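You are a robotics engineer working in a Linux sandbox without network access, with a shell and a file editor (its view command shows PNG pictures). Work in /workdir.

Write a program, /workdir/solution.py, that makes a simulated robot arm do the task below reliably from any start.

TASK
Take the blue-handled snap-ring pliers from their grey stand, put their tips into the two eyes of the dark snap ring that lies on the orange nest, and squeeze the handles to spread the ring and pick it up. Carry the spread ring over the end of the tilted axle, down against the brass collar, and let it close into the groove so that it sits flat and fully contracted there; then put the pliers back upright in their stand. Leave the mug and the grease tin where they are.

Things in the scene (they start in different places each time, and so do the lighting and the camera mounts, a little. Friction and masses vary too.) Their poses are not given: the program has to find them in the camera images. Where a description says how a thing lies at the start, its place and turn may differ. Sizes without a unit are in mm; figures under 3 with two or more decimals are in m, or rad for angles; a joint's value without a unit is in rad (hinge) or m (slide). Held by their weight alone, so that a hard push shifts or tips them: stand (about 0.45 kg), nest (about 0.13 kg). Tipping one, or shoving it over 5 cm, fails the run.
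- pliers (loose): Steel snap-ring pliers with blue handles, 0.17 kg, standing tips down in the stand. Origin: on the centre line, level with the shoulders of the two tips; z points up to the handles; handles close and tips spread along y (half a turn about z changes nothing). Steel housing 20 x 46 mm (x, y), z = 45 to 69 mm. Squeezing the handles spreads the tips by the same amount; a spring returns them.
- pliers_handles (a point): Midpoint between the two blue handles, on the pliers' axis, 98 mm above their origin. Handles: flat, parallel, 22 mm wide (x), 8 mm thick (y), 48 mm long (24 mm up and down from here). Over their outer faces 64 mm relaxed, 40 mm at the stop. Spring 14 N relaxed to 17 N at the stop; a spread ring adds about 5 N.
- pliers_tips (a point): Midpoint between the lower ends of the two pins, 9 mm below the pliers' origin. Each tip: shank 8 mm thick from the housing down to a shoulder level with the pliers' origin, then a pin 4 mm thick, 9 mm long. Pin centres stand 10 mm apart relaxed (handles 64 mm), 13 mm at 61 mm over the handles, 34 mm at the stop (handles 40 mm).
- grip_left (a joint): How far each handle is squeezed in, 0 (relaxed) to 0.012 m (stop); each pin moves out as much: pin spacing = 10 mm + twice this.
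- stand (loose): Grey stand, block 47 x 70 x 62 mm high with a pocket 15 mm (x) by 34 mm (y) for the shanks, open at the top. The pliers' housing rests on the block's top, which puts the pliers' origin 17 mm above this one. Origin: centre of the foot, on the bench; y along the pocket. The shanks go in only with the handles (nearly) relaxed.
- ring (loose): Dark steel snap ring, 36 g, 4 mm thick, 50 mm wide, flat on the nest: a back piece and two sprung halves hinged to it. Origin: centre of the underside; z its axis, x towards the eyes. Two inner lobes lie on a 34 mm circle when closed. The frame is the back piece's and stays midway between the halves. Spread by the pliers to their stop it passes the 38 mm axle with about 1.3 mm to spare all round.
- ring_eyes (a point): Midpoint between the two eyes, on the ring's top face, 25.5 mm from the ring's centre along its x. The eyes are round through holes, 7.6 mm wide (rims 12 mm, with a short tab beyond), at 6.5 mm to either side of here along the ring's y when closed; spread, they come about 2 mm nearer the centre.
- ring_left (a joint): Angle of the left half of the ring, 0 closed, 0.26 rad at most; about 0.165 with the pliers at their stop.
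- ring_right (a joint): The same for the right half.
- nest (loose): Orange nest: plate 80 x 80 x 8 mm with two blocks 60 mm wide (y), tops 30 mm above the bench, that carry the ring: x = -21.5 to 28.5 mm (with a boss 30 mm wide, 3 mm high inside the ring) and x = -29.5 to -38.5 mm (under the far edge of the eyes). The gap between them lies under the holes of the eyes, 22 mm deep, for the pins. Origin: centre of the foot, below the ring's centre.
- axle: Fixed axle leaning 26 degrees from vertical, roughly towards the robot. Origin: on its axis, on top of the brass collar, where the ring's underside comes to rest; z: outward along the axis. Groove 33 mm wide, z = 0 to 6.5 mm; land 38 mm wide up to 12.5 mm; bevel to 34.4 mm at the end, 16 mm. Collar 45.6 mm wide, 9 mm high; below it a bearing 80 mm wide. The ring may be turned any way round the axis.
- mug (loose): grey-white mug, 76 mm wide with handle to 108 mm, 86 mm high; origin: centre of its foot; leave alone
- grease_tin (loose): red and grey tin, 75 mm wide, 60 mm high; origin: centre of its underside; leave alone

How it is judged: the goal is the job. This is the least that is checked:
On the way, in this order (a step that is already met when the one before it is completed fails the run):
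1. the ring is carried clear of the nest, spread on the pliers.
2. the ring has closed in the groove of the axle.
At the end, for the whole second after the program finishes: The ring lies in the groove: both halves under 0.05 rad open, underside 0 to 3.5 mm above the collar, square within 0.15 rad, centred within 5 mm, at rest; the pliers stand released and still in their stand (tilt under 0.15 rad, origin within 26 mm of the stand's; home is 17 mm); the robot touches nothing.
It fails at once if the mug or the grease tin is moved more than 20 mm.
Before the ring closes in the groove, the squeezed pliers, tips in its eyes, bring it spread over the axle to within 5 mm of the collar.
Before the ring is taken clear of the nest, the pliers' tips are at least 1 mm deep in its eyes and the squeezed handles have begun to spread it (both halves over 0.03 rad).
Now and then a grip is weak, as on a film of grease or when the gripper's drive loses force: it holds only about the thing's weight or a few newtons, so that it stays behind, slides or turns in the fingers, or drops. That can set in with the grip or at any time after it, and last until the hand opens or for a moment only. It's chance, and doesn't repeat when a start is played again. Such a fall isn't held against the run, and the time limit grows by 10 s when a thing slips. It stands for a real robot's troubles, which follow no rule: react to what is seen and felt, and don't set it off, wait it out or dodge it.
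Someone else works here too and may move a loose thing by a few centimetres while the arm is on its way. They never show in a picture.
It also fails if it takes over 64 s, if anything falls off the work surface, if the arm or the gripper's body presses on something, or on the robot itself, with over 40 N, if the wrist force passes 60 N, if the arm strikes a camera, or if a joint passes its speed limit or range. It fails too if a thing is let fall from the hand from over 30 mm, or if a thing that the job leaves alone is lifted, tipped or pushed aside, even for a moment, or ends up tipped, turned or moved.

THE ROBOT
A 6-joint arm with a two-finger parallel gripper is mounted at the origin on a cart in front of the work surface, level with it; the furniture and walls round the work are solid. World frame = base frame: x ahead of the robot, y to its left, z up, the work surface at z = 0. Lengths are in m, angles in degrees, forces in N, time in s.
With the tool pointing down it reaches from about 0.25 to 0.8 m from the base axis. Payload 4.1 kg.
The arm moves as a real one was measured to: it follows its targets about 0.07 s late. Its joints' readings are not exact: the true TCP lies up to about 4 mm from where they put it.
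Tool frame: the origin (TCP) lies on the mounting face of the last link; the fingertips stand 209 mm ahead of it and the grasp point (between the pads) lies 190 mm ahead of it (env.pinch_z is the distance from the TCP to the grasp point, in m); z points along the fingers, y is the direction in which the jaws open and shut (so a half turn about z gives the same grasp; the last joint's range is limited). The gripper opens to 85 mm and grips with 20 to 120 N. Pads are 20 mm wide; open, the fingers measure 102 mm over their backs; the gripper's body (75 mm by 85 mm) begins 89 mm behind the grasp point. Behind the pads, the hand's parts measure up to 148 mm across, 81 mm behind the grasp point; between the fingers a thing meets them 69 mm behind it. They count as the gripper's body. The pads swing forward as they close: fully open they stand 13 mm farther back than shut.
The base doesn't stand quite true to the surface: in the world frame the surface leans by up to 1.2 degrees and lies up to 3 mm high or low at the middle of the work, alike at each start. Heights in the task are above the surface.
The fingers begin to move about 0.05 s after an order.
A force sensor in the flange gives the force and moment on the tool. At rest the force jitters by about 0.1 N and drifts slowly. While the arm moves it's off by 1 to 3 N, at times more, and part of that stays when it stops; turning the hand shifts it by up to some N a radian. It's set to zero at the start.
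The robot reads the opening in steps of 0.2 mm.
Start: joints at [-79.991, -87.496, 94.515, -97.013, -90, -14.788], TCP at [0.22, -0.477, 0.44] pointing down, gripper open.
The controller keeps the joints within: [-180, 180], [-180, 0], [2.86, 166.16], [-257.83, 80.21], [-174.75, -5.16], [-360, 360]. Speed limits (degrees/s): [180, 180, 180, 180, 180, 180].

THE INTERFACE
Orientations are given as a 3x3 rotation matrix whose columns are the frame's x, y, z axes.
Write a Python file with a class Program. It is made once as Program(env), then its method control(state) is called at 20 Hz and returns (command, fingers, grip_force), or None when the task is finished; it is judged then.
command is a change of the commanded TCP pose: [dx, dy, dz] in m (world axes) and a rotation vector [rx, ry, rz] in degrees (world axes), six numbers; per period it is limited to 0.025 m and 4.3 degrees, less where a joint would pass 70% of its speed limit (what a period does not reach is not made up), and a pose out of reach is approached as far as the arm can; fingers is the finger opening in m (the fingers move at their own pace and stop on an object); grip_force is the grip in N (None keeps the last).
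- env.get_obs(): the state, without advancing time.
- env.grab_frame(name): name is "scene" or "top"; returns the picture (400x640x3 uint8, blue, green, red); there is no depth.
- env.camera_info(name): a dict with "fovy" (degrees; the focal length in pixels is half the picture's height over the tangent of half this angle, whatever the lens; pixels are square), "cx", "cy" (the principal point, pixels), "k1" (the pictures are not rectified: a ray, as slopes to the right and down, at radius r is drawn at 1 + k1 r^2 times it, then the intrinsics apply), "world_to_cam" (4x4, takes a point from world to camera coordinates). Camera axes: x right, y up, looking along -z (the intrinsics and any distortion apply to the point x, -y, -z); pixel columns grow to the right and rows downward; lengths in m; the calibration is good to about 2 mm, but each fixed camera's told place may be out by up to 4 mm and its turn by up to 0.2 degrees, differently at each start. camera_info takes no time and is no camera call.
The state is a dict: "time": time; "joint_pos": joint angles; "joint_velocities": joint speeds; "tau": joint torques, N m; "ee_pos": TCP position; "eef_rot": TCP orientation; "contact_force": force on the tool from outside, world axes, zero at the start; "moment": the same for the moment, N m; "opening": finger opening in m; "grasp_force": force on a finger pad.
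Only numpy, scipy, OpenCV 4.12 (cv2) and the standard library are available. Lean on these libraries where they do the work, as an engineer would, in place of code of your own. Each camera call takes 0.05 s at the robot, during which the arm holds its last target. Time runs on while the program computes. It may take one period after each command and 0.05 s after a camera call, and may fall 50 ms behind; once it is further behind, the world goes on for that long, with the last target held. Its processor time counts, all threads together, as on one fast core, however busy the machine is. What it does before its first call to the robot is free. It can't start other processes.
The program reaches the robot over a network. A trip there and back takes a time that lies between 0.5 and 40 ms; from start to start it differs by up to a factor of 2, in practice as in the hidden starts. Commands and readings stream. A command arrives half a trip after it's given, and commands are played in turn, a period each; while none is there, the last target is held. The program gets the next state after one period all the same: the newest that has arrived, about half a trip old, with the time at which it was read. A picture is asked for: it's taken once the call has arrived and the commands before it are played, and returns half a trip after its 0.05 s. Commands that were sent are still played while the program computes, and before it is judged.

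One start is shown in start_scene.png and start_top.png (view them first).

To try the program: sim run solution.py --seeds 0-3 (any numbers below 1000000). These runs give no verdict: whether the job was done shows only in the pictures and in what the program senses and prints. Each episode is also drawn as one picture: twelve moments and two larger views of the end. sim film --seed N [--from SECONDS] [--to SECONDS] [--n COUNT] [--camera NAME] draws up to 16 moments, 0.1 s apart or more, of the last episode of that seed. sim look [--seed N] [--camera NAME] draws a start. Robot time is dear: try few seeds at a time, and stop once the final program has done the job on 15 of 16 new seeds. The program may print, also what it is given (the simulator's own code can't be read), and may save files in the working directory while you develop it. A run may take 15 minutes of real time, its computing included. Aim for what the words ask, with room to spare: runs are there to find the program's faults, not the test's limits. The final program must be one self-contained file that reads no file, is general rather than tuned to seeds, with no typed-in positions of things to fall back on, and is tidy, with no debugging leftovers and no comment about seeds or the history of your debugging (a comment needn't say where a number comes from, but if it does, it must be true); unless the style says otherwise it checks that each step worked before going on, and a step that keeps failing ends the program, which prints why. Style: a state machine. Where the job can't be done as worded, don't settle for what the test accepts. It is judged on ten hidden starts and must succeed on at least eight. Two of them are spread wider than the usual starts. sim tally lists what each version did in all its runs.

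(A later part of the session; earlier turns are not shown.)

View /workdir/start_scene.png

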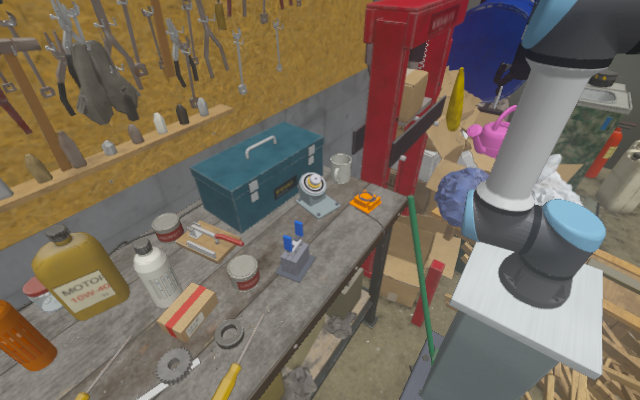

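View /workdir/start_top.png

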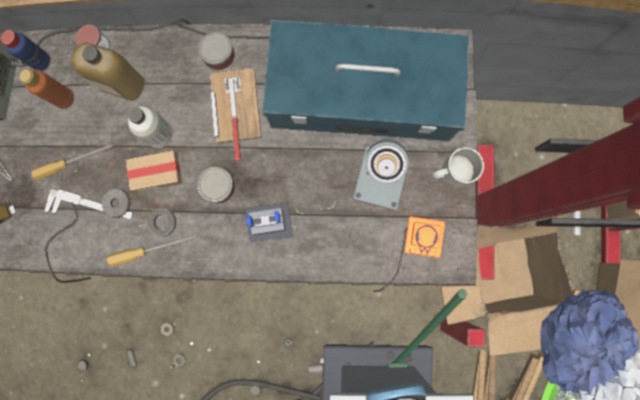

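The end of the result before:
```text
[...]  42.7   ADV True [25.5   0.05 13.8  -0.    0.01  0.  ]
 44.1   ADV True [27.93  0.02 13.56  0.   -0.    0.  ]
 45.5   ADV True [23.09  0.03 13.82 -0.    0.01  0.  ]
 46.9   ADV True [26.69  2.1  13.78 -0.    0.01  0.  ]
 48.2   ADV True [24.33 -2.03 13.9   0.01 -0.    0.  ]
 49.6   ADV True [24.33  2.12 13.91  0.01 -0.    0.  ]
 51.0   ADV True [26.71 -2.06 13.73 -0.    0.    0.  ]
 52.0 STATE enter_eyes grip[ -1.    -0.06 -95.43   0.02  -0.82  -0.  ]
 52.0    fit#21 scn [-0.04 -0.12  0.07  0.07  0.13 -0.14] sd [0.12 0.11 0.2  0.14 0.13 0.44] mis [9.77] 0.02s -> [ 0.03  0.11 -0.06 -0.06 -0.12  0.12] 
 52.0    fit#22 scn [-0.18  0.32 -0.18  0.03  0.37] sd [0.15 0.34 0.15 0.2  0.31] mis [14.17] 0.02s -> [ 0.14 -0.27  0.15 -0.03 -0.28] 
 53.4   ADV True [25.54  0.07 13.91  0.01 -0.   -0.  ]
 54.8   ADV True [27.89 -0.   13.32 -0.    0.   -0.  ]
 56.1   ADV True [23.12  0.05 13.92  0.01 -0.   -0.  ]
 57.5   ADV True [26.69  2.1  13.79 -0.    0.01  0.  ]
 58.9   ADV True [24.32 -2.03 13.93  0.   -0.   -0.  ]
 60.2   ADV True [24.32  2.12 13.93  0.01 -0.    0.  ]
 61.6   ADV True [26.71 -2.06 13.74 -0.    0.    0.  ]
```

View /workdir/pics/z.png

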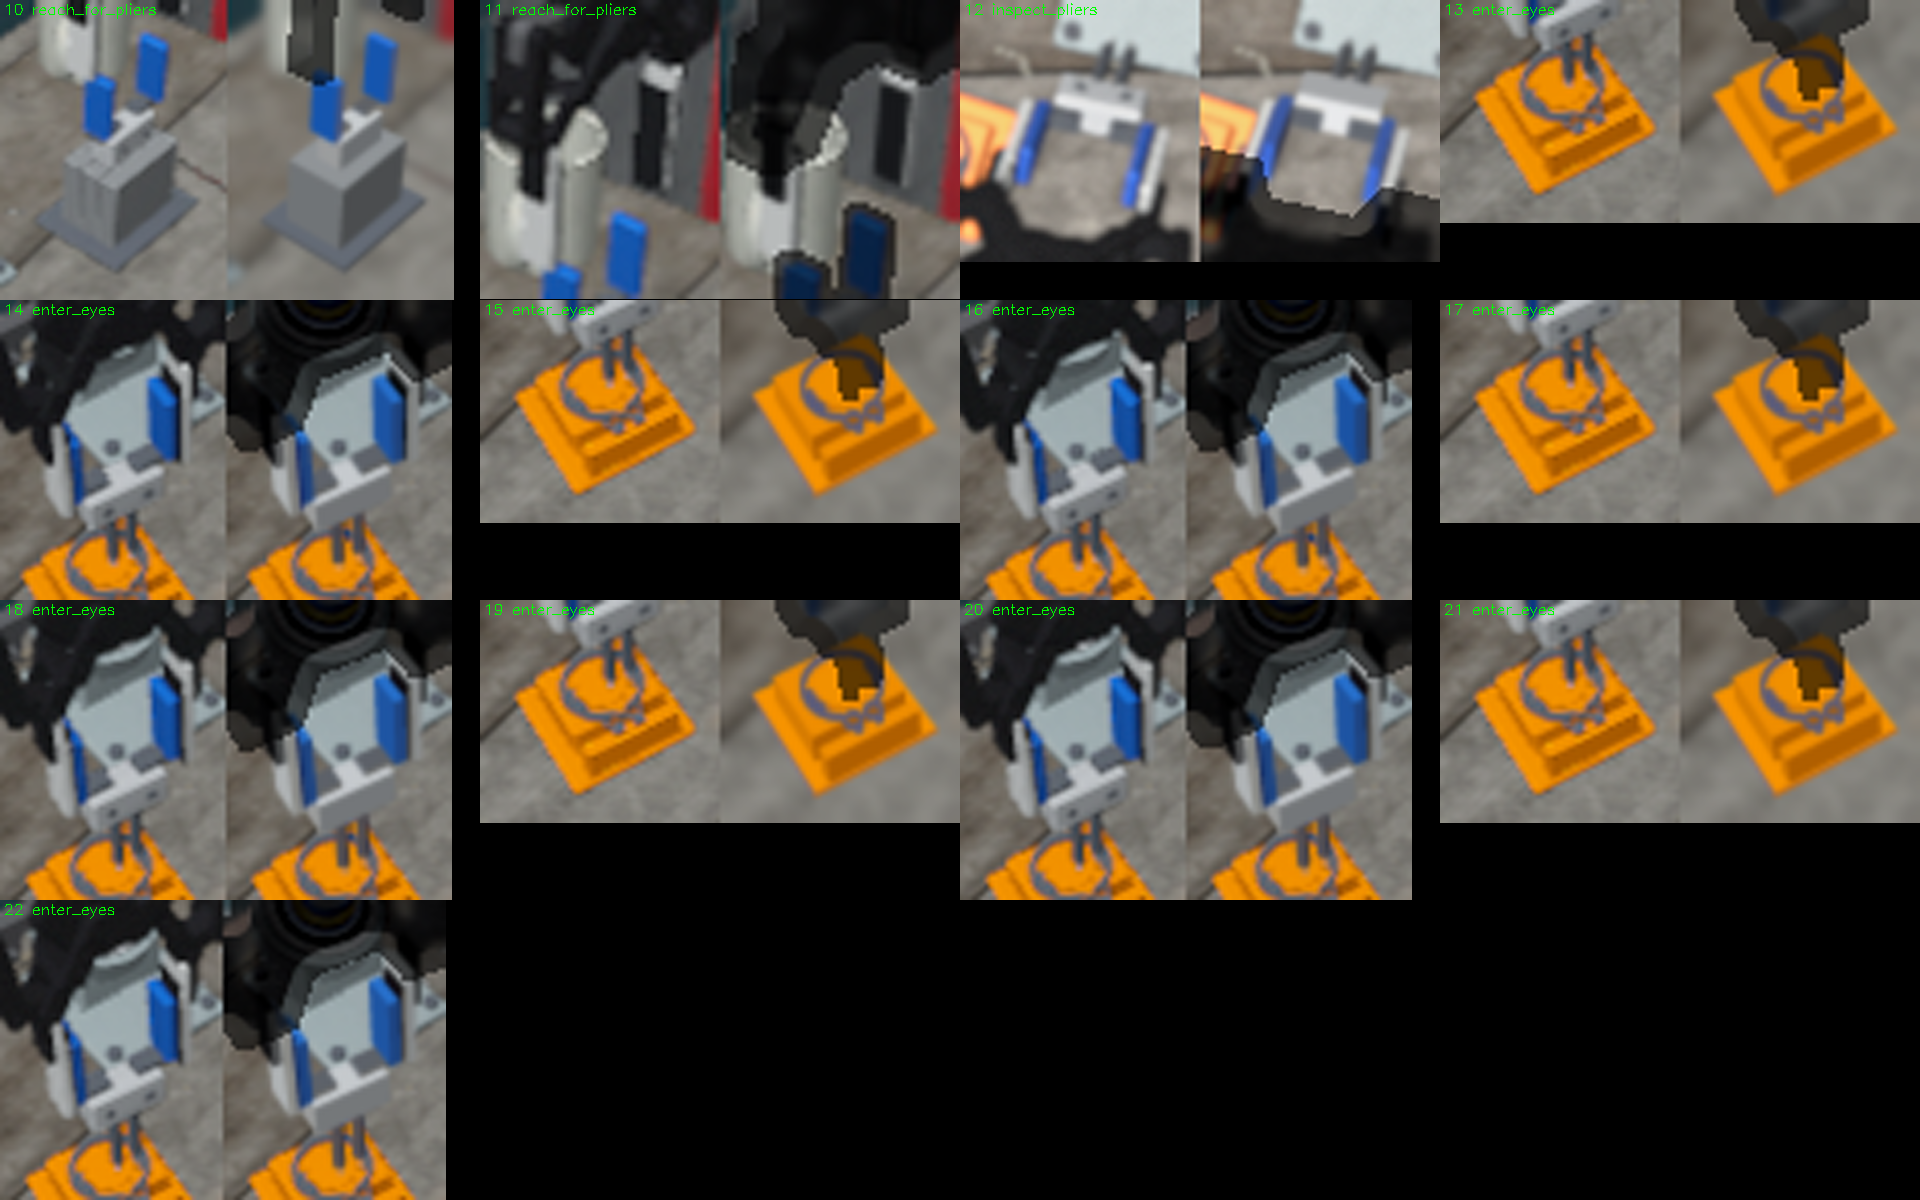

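```bash
cd /workdir; sim film --seed 2 --from 53.3 --to 54.7 --n 2 --camera scene; sim film --seed 2 --from 53.3 --to 54.7 --n 1 --camera x; python3 - <<'E'
import cv2,glob,os,pickle,numpy as np
np.set_printoptions(precision=2,suppress=True,linewidth=200)
f=max(glob.glob('pics/*'),key=os.path.getmtime);im=cv2.imread(f);print(f,im.shape)
h,w=im.shape[:2];s=w/1280
cv2.imwrite('pics/z.png',np.hstack([cv2.resize(im[int(215*s):int(300*s),int((250+o)*s):int((330+o)*s)],(800,850),interpolation=cv2.INTER_CUBIC) for o in(0,640)]))
for sd in(0,2):
  L=pickle.load(open(f'data/r{sd}.pkl','rb'));T=np.array([l[1]['time'] for l in L['log']])
  for t in [float(l.split()[0]) for l in L['txt'] if 'ADV' in l][-7:]:
    i=np.abs(T-t).argmin()-1;a,b=L['log'][i][1],L['log'][i-9][1];R=a['eef_rot']@np.diag([-1,1,-1])
    print(sd,t,R.T@(a['contact_force']-b['contact_force']),R.T@(a['moment']-b['moment']))
E
python3 show.py 1 f 13 15;python3 show.py 1 f 18.9 23.6
```

View /workdir/pics/z.png

```text
picture: /workdir/pics/part_0_2.png
pics/part_0_2.png (450, 1200, 3)
0 52.1 [0.7  1.24 2.3 ] [ 0.28 -0.12 -0.  ]
0 53.4 [0.18 0.05 2.35] [ 0.06 -0.08  0.  ]
0 54.7 [-0.16 -0.06  2.47] [ 0.14 -0.08  0.  ]
0 56.0 [0.44 0.68 2.52] [ 0.25 -0.1  -0.  ]
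0 57.3 [0.1  0.81 2.66] [ 0.24 -0.12 -0.01]
0 58.6 [0.51 0.43 2.7 ] [ 0.17 -0.1  -0.01]
0 59.9 [0.41 0.68 2.96] [ 0.23 -0.11 -0.01]
2 53.4 [ 0.28 -0.08  1.88] [ 0.2  -0.12 -0.02]
2 54.8 [ 0.02 -0.11  2.34] [ 0.09 -0.06 -0.01]
2 56.1 [0.34 0.96 2.97] [ 0.2  -0.13  0.01]
2 57.5 [0.93 0.22 3.38] [ 0.29 -0.18 -0.02]
2 58.9 [0.08 0.29 2.33] [ 0.22 -0.14 -0.  ]
2 60.2 [0.82 1.19 2.42] [ 0.19 -0.13 -0.01]
2 61.6 [ 0.51 -0.03  3.42] [ 0.25 -0.17 -0.  ]
enter_eye 13.04 [508.63 283.95 312.13] [ 1.2  2.9 -1. ] [0.05 0.04 0.05] 61.0 61.2 14.2
enter_eye 13.09 [508.63 283.95 311.74] [ 1.6  3.4 -1.6] [0.04 0.06 0.06] 61.0 61.2 14.2
enter_eye 13.14 [508.63 283.95 311.34] [ 1.4  3.1 -0.8] [0.04 0.05 0.04] 61.0 61.2 14.2
enter_eye 13.19 [508.62 283.94 310.95] [ 1.1  2.9 -1.3] [0.04 0.05 0.05] 61.0 61.2 14.2
enter_eye 13.24 [508.65 283.94 310.69] [0.8 2.3 3.8] [-0.13  0.27  0.04] 61.0 61.2 14.5
enter_eye 13.29 [508.66 283.94 310.62] [0.1 2.5 5.1] [-0.24  0.45  0.04] 61.0 61.2 14.6
enter_eye 13.34 [508.64 283.93 310.73] [0.7 2.9 2.4] [-0.13  0.34  0.05] 61.0 61.2 14.4
enter_eye 13.39 [508.63 283.94 310.76] [0.7 2.7 1.7] [-0.11  0.27  0.05] 61.0 61.2 14.4
enter_eye 13.44 [508.63 283.94 310.76] [0.7 2.4 1.8] [-0.1   0.26  0.06] 61.0 61.2 14.4
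spread_ri 13.49 [508.63 283.94 310.76] [0.9 2.7 1.8] [-0.1   0.26  0.05] 59.8 61.2 14.4
spread_ri 13.54 [508.63 283.94 310.79] [0.9 2.8 1. ] [-0.05  0.22  0.05] 58.6 61.2 14.3
spread_ri 13.59 [508.62 283.99 311.1 ] [ 1.2  2.9 -0.1] [0.22 0.16 0.05] 57.4 60.1 14.6
spread_ri 13.64 [508.61 284.01 311.4 ] [ 1.2  3.5 -0.8] [0.27 0.11 0.05] 56.2 58.8 14.8
spread_ri 13.69 [508.6  284.01 311.66] [ 1.4  3.2 -0.7] [0.14 0.1  0.06] 55.0 57.7 15.2
spread_ri 13.74 [508.61 283.94 311.9 ] [ 1.5  1.8 -0.4] [-0.32  0.11  0.04] 53.9 56.5 15.9
spread_ri 13.79 [508.62 283.9  312.15] [ 1.9  2.5 -1.2] [-0.22  0.01  0.05] 52.7 55.4 16.2
spread_ri 13.84 [508.62 283.95 312.42] [ 1.7  3.  -1.7] [ 0.05 -0.03  0.06] 51.5 54.3 17.8
spread_ri 13.89 [508.6  284.02 312.66] [ 1.8  3.4 -1.7] [ 0.24 -0.06  0.07] 50.3 53.0 18.3
spread_ri 13.94 [508.59 284.05 312.9 ] [ 1.6  3.7 -1.6] [ 0.25 -0.02  0.07] 49.1 51.8 18.6
spread_ri 13.99 [508.58 284.06 313.12] [ 1.9  3.8 -1.2] [ 0.3  -0.01  0.07] 47.9 50.7 19.0
spread_ri 14.04 [508.57 284.07 313.32] [ 1.7  3.5 -0.9] [ 0.25 -0.01  0.07] 46.7 49.4 19.2
spread_ri 14.09 [508.56 284.07 313.52] [ 1.3  3.8 -0.8] [ 0.31 -0.01  0.07] 45.5 48.3 19.6
spread_ri 14.14 [508.55 284.08 313.72] [ 1.1  3.8 -1. ] [ 0.31 -0.    0.07] 44.3 47.1 19.9
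spread_ri 14.19 [508.55 284.09 313.92] [ 1.6  3.7 -0.5] [ 0.32 -0.01  0.08] 43.1 46.0 20.3
spread_ri 14.24 [508.54 284.09 314.11] [ 1.5  4.2 -0.8] [ 0.34 -0.02  0.07] 42.0 44.7 20.6
spread_ri 14.29 [508.54 284.09 314.29] [ 1.5  4.4 -0.6] [ 0.37 -0.01  0.07] 40.8 43.6 21.0
spread_ri 14.34 [508.53 284.1  314.46] [ 1.1  4.  -0.7] [ 0.36 -0.01  0.07] 39.6 42.4 21.3
spread_ri 14.39 [508.53 284.1  314.62] [ 1.6  3.7 -0.9] [ 0.3  -0.02  0.06] 38.4 41.3 21.6
spread_ri 14.44 [508.54 284.11 314.76] [ 1.1  4.5 -0.6] [ 0.57 -0.04  0.07] 37.2 40.0 22.3
spread_ri 14.49 [508.54 284.15 314.88] [1.4 5.2 1.5] [ 0.81 -0.02  0.06] 36.0 38.9 23.0
spread_ri 14.54 [508.54 284.17 314.98] [1.  5.4 2.9] [0.81 0.16 0.06] 36.0 37.8 28.5
spread_ri 14.59 [508.53 284.19 315.15] [0.2 5.3 5. ] [0.74 0.45 0.03] 36.0 36.9 40.3
spread_ri 14.64 [508.51 284.19 315.16] [0.2 5.5 4.9] [0.77 0.38 0.04] 36.0 36.7 40.5
spread_ri 14.69 [508.51 284.19 315.16] [0.4 5.1 4.5] [0.77 0.37 0.04] 36.0 36.7 40.5
spread_ri 14.74 [508.51 284.19 315.16] [0.1 5.2 5.1] [0.77 0.37 0.04] 36.0 36.7 40.5
spread_ri 14.79 [508.49 284.19 315.26] [1.5 4.9 1.4] [0.79 0.09 0.06] 36.0 36.7 40.1
spread_ri 14.84 [508.46 284.06 315.95] [ 1.4  3.1 -3.4] [0.03 0.1  0.07] 36.0 36.7 39.7
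spread_ri 14.89 [508.44 284.   318.7 ] [ 1.8  2.3 -4. ] [0.05 0.09 0.05] 36.0 36.7 39.7
spread_ri 14.94 [508.49 284.   323.98] [ 0.6  2.1 -4.6] [0.05 0.1  0.06] 36.0 36.7 39.7
spread_ri 14.99 [508.54 284.03 331.43] [ 1.2  2.8 -2.7] [0.05 0.09 0.04] 36.0 36.7 39.7
seat_ring 18.90 [373.35  80.31 349.9 ] [-0.5  3.5 -0.5] [-0.28  1.07  0.05] 36.0 36.7 39.7
seat_ring 18.95 [373.36  80.31 349.89] [-0.3  3.7 -1.1] [-0.28  1.08  0.05] 36.0 36.7 39.7
seat_ring 19.00 [373.35  80.31 349.89] [-0.5  3.6 -0.9] [-0.29  1.07  0.05] 36.0 36.7 39.7
seat_ring 19.05 [373.38  80.32 349.86] [-0.5  4.  -0.8] [-0.28  1.07  0.05] 36.0 36.7 39.7
seat_ring 19.10 [373.49  80.34 349.63] [-0.6  4.  -0.8] [-0.29  1.07  0.04] 36.0 36.7 39.7
seat_ring 19.15 [373.64  80.38 349.29] [-0.7  3.2 -1.2] [-0.28  1.07  0.05] 36.0 36.7 39.7
seat_ring 19.20 [373.8   80.42 348.92] [-0.8  3.6 -0.5] [-0.28  1.07  0.05] 36.0 36.7 39.7
seat_ring 19.25 [373.97  80.46 348.56] [-0.3  3.3 -0.1] [-0.28  1.07  0.05] 36.0 36.7 39.7
seat_ring 19.30 [374.14  80.5  348.2 ] [-0.6  3.6 -1. ] [-0.28  1.08  0.05] 36.0 36.7 39.7
seat_ring 19.35 [374.31  80.54 347.84] [-0.5  4.  -1. ] [-0.28  1.07  0.05] 36.0 36.7 39.7
seat_ring 19.40 [374.48  80.58 347.47] [-0.1  3.5 -0.9] [-0.29  1.07  0.05] 36.0 36.7 39.7
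seat_ring 19.45 [374.65  80.62 347.11] [-0.4  3.1 -0.5] [-0.28  1.08  0.05] 36.0 36.7 39.7
seat_ring 19.50 [374.81  80.66 346.76] [-0.8  3.8 -0.4] [-0.29  1.08  0.05] 36.0 36.7 39.7
seat_ring 19.55 [374.98  80.7  346.39] [-0.5  3.8 -0.9] [-0.28  1.08  0.05] 36.0 36.7 39.7
seat_ring 19.60 [375.15  80.75 346.03] [-0.6  3.6 -0.4] [-0.28  1.08  0.05] 36.0 36.7 39.7
seat_ring 19.65 [375.32  80.78 345.67] [-0.7  3.7 -0.7] [-0.29  1.08  0.05] 36.0 36.7 39.7
seat_ring 19.70 [375.49  80.83 345.3 ] [-1.   3.3 -0.4] [-0.28  1.07  0.05] 36.0 36.7 39.7
seat_ring 19.75 [375.65  80.87 344.95] [-0.9  3.3 -0.7] [-0.28  1.07  0.05] 36.0 36.7 39.7
seat_ring 19.80 [375.82  80.91 344.59] [-0.3  3.2 -0.6] [-0.29  1.08  0.05] 36.0 36.7 39.7
seat_ring 19.85 [375.99  80.95 344.22] [-0.7  3.5 -0.8] [-0.29  1.08  0.05] 36.0 36.7 39.7
seat_ring 19.90 [376.16  80.99 343.87] [-0.8  3.8 -1.1] [-0.28  1.08  0.05] 36.0 36.7 39.7
seat_ring 19.95 [376.32  81.03 343.5 ] [-0.7  3.8 -0.7] [-0.28  1.06  0.05] 36.0 36.7 39.7
seat_ring 20.00 [376.5   81.07 343.15] [-0.7  4.  -0.8] [-0.28  1.08  0.05] 36.0 36.7 39.7
seat_ring 20.05 [376.66  81.11 342.78] [-1.   3.8 -0.8] [-0.28  1.08  0.04] 36.0 36.7 39.7
seat_ring 20.10 [376.83  81.15 342.43] [-0.8  3.9 -1.3] [-0.28  1.08  0.05] 36.0 36.7 39.7
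seat_ring 20.15 [377.    81.19 342.07] [-1.   3.7 -0.8] [-0.28  1.08  0.05] 36.0 36.7 39.7
seat_ring 20.20 [377.17  81.23 341.7 ] [-0.7  4.2 -0.2] [-0.28  1.07  0.05] 36.0 36.7 39.7
seat_ring 20.25 [377.33  81.27 341.34] [-0.4  3.8 -0.7] [-0.28  1.08  0.05] 36.0 36.7 39.7
seat_ring 20.30 [377.5   81.31 340.98] [-0.8  3.8 -1.3] [-0.28  1.08  0.05] 36.0 36.7 39.7
seat_ring 20.35 [377.67  81.35 340.62] [-0.4  3.7 -0.9] [-0.29  1.07  0.05] 36.0 36.7 39.7
seat_ring 20.40 [377.84  81.39 340.26] [-0.9  3.6 -1. ] [-0.28  1.08  0.06] 36.0 36.7 39.7
seat_ring 20.45 [378.01  81.43 339.9 ] [-0.1  4.  -1.3] [-0.28  1.08  0.05] 36.0 36.7 39.7
seat_ring 20.50 [378.17  81.48 339.54] [-0.5  3.9 -0.9] [-0.29  1.08  0.05] 36.0 36.7 39.7
seat_ring 20.55 [378.34  81.51 339.18] [-0.5  3.6 -0.7] [-0.29  1.07  0.05] 36.0 36.7 39.7
seat_ring 20.60 [378.51  81.56 338.82] [-0.9  3.8 -0.7] [-0.29  1.07  0.04] 36.0 36.7 39.7
seat_ring 20.65 [378.67  81.6  338.45] [-0.6  3.5 -0.8] [-0.29  1.06  0.04] 36.0 36.7 39.7
seat_ring 20.70 [378.84  81.64 338.09] [-0.3  3.7 -0.1] [-0.28  1.07  0.05] 36.0 36.7 39.7
seat_ring 20.75 [379.01  81.68 337.74] [-0.7  3.4 -0.7] [-0.29  1.07  0.04] 36.0 36.7 39.7
seat_ring 20.80 [379.18  81.72 337.38] [-0.6  3.3 -0.7] [-0.28  1.07  0.04] 36.0 36.7 39.7
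seat_ring 20.85 [379.35  81.76 337.01] [-0.9  3.4 -0.7] [-0.29  1.08  0.05] 36.0 36.7 39.7
seat_ring 20.90 [379.51  81.8  336.65] [-0.7  2.8 -0.9] [-0.29  1.08  0.05] 36.0 36.7 39.7
seat_ring 20.95 [379.68  81.84 336.29] [-0.7  3.3 -0.9] [-0.28  1.07  0.04] 36.0 36.7 39.7
seat_ring 21.00 [379.85  81.88 335.93] [-0.6  3.9 -0.5] [-0.28  1.07  0.05] 36.0 36.7 39.7
seat_ring 21.05 [380.02  81.93 335.57] [-0.5  3.7 -0.6] [-0.29  1.07  0.06] 36.0 36.7 39.7
seat_ring 21.10 [380.19  81.96 335.21] [-0.5  3.5 -0.7] [-0.28  1.08  0.05] 36.0 36.7 39.7
seat_ring 21.15 [380.36  82.01 334.85] [-0.5  3.6 -1.3] [-0.28  1.08  0.05] 36.0 36.7 39.7
seat_ring 21.20 [380.52  82.05 334.49] [-0.4  4.  -1. ] [-0.28  1.08  0.04] 36.0 36.7 39.7
seat_ring 21.25 [380.69  82.09 334.12] [-0.3  3.6 -1. ] [-0.28  1.08  0.05] 36.0 36.7 39.7
seat_ring 21.30 [380.86  82.13 333.77] [-0.6  3.9 -0.6] [-0.29  1.09  0.05] 36.0 36.7 39.8
seat_ring 21.35 [381.03  82.17 333.41] [-0.9  4.  -0.7] [-0.28  1.09  0.05] 36.0 36.7 39.8
seat_ring 21.40 [381.19  82.21 333.05] [-0.8  3.8 -0.5] [-0.28  1.08  0.05] 36.0 36.7 39.8
seat_ring 21.45 [381.36  82.25 332.7 ] [-1.9  3.5  0.9] [-0.31  1.24  0.06] 36.0 36.7 40.0
seat_ring 21.50 [381.52  82.29 332.38] [-3.8  3.4  2.7] [-0.29  1.43  0.1 ] 36.0 36.7 40.4
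seat_ring 21.55 [381.63  82.32 332.15] [-4.   3.8  3.7] [-0.3   1.52  0.1 ] 36.0 36.7 40.6
seat_ring 21.60 [381.59  82.3  332.22] [-3.4  3.3  2.3] [-0.29  1.41  0.09] 36.0 36.7 40.3
seat_ring 21.65 [381.56  82.3  332.29] [-3.1  3.8  2.2] [-0.28  1.4   0.09] 36.0 36.7 40.3
seat_ring 21.70 [381.55  82.3  332.3 ] [-2.9  3.4  2.4] [-0.28  1.39  0.09] 36.0 36.7 40.3
release_r 21.75 [381.54  82.3  332.31] [-2.9  3.6  2.3] [-0.28  1.39  0.09] 37.2 36.7 40.3
release_r 21.80 [381.54  82.3  332.31] [-3.1  3.5  2.4] [-0.28  1.39  0.08] 38.4 36.7 40.3
release_r 21.85 [381.55  82.3  332.29] [-2.3  3.6  1.7] [-0.29  1.3   0.08] 39.6 37.3 34.0
release_r 21.90 [381.56  82.3  332.29] [-0.7  4.   0.8] [-0.29  0.97  0.05] 40.8 38.4 21.7
release_r 21.95 [381.56  82.31 332.26] [-1.1  3.8  0.3] [-0.24  1.09  0.07] 42.0 39.6 21.5
release_r 22.00 [381.6   82.31 332.18] [-0.9  3.3  0.3] [-0.39  1.04  0.  ] 43.1 40.7 21.0
release_r 22.05 [381.66  82.32 332.06] [-0.6  3.   0.1] [-0.41  1.04 -0.01] 44.3 42.0 20.7
release_r 22.10 [381.73  82.33 331.91] [-0.8  3.5  0.3] [-0.41  1.04 -0.02] 45.5 43.3 20.4
release_r 22.15 [381.81  82.35 331.75] [-1.1  3.4  0.4] [-0.41  1.05 -0.02] 46.7 44.3 20.1
release_r 22.20 [381.89  82.37 331.59] [-1.   3.1  0.7] [-0.41  1.06 -0.02] 47.9 45.6 19.8
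release_r 22.25 [381.98  82.39 331.42] [-0.7  3.5  0.3] [-0.41  1.05 -0.01] 49.1 46.7 19.5
release_r 22.30 [382.06  82.41 331.24] [-0.8  3.4  0.5] [-0.4   1.05 -0.  ] 50.3 48.0 19.2
release_r 22.35 [382.16  82.43 331.06] [-1.   3.2  0.7] [-0.39  1.06 -0.  ] 51.5 49.1 18.9
release_r 22.40 [382.25  82.46 330.88] [-1.3  3.7  0.3] [-0.38  1.06 -0.01] 52.7 50.3 18.6
release_r 22.45 [382.34  82.48 330.69] [-0.9  3.4  0.1] [-0.37  1.06  0.01] 53.9 51.6 18.3
release_r 22.50 [382.45  82.51 330.49] [-1.3  3.5  0.4] [-0.36  1.07  0.02] 55.0 52.7 18.0
release_r 22.55 [382.55  82.53 330.29] [-0.9  3.5  0.1] [-0.35  1.04  0.01] 56.2 53.9 17.2
release_r 22.60 [382.67  82.56 330.11] [-0.8  4.1  0.6] [-0.32  0.97  0.02] 57.4 55.0 14.9
release_r 22.65 [382.78  82.59 329.89] [-1.2  3.4  0.2] [-0.32  0.99  0.03] 58.6 56.3 14.7
release_r 22.70 [382.89  82.62 329.66] [-1.1  3.2  0.2] [-0.35  1.02  0.02] 59.8 57.4 14.5
release_r 22.75 [383.    82.64 329.41] [-1.1  3.3  0.2] [-0.43  1.14 -0.01] 61.0 58.6 14.2
release_r 22.80 [383.11  82.68 329.14] [-1.7  3.9  0.4] [-0.33  1.19  0.04] 61.0 59.7 14.3
release_r 22.85 [383.22  82.71 328.93] [-0.6  3.4 -0.2] [-0.35  1.07  0.02] 61.0 61.0 14.1
release_r 22.90 [383.27  82.71 328.87] [-1.1  3.7  0.8] [-0.32  1.14  0.04] 61.0 61.0 14.1
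release_r 22.95 [383.28  82.72 328.86] [-1.2  3.9  0.9] [-0.31  1.17  0.05] 61.0 61.0 14.1
release_r 23.00 [383.28  82.72 328.86] [-1.5  3.6  0.7] [-0.3   1.17  0.06] 61.0 61.0 14.1
release_r 23.05 [383.27  82.72 328.88] [-1.2  4.1  0.2] [-0.29  1.14  0.05] 61.0 61.0 14.2
release_r 23.10 [383.21  82.68 328.96] [-0.8  3.9 -0.5] [-0.31  1.07  0.05] 61.0 61.0 14.2
release_r 23.15 [383.06  82.65 329.25] [-0.8  3.8 -0.4] [-0.28  1.06  0.05] 61.0 61.0 14.3
release_r 23.20 [382.79  82.59 329.77] [ 0.   4.2 -0.7] [-0.27  1.06  0.06] 61.0 61.0 14.3
release_r 23.25 [382.42  82.51 330.52] [-0.4  3.6 -0.7] [-0.27  1.06  0.05] 61.0 61.0 14.3
release_r 23.30 [381.96  82.4  331.45] [-0.3  4.2 -0.6] [-0.27  1.06  0.05] 61.0 61.0 14.3
release_r 23.35 [381.42  82.28 332.52] [-1.   3.6 -0.7] [-0.27  1.06  0.05] 61.0 61.0 14.3
release_r 23.40 [380.84  82.13 333.7 ] [-0.4  3.5 -1.1] [-0.27  1.06  0.06] 61.0 61.0 14.3
release_r 23.45 [380.22  81.99 334.94] [-0.5  4.4 -0.7] [-0.27  1.04  0.05] 61.0 61.0 14.2
release_r 23.50 [379.61  81.84 336.18] [-0.6  3.7 -1.3] [-0.27  1.01  0.06] 61.0 61.0 14.2
release_r 23.55 [379.02  81.7  337.37] [-0.2  4.  -0.7] [-0.27  1.    0.05] 61.0 61.0 14.2
release_r 23.60 [378.48  81.57 338.46] [-0.3  3.7 -0.6] [-0.27  1.    0.06] 61.0 61.0 14.2
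refused: cameras: scene, top
```

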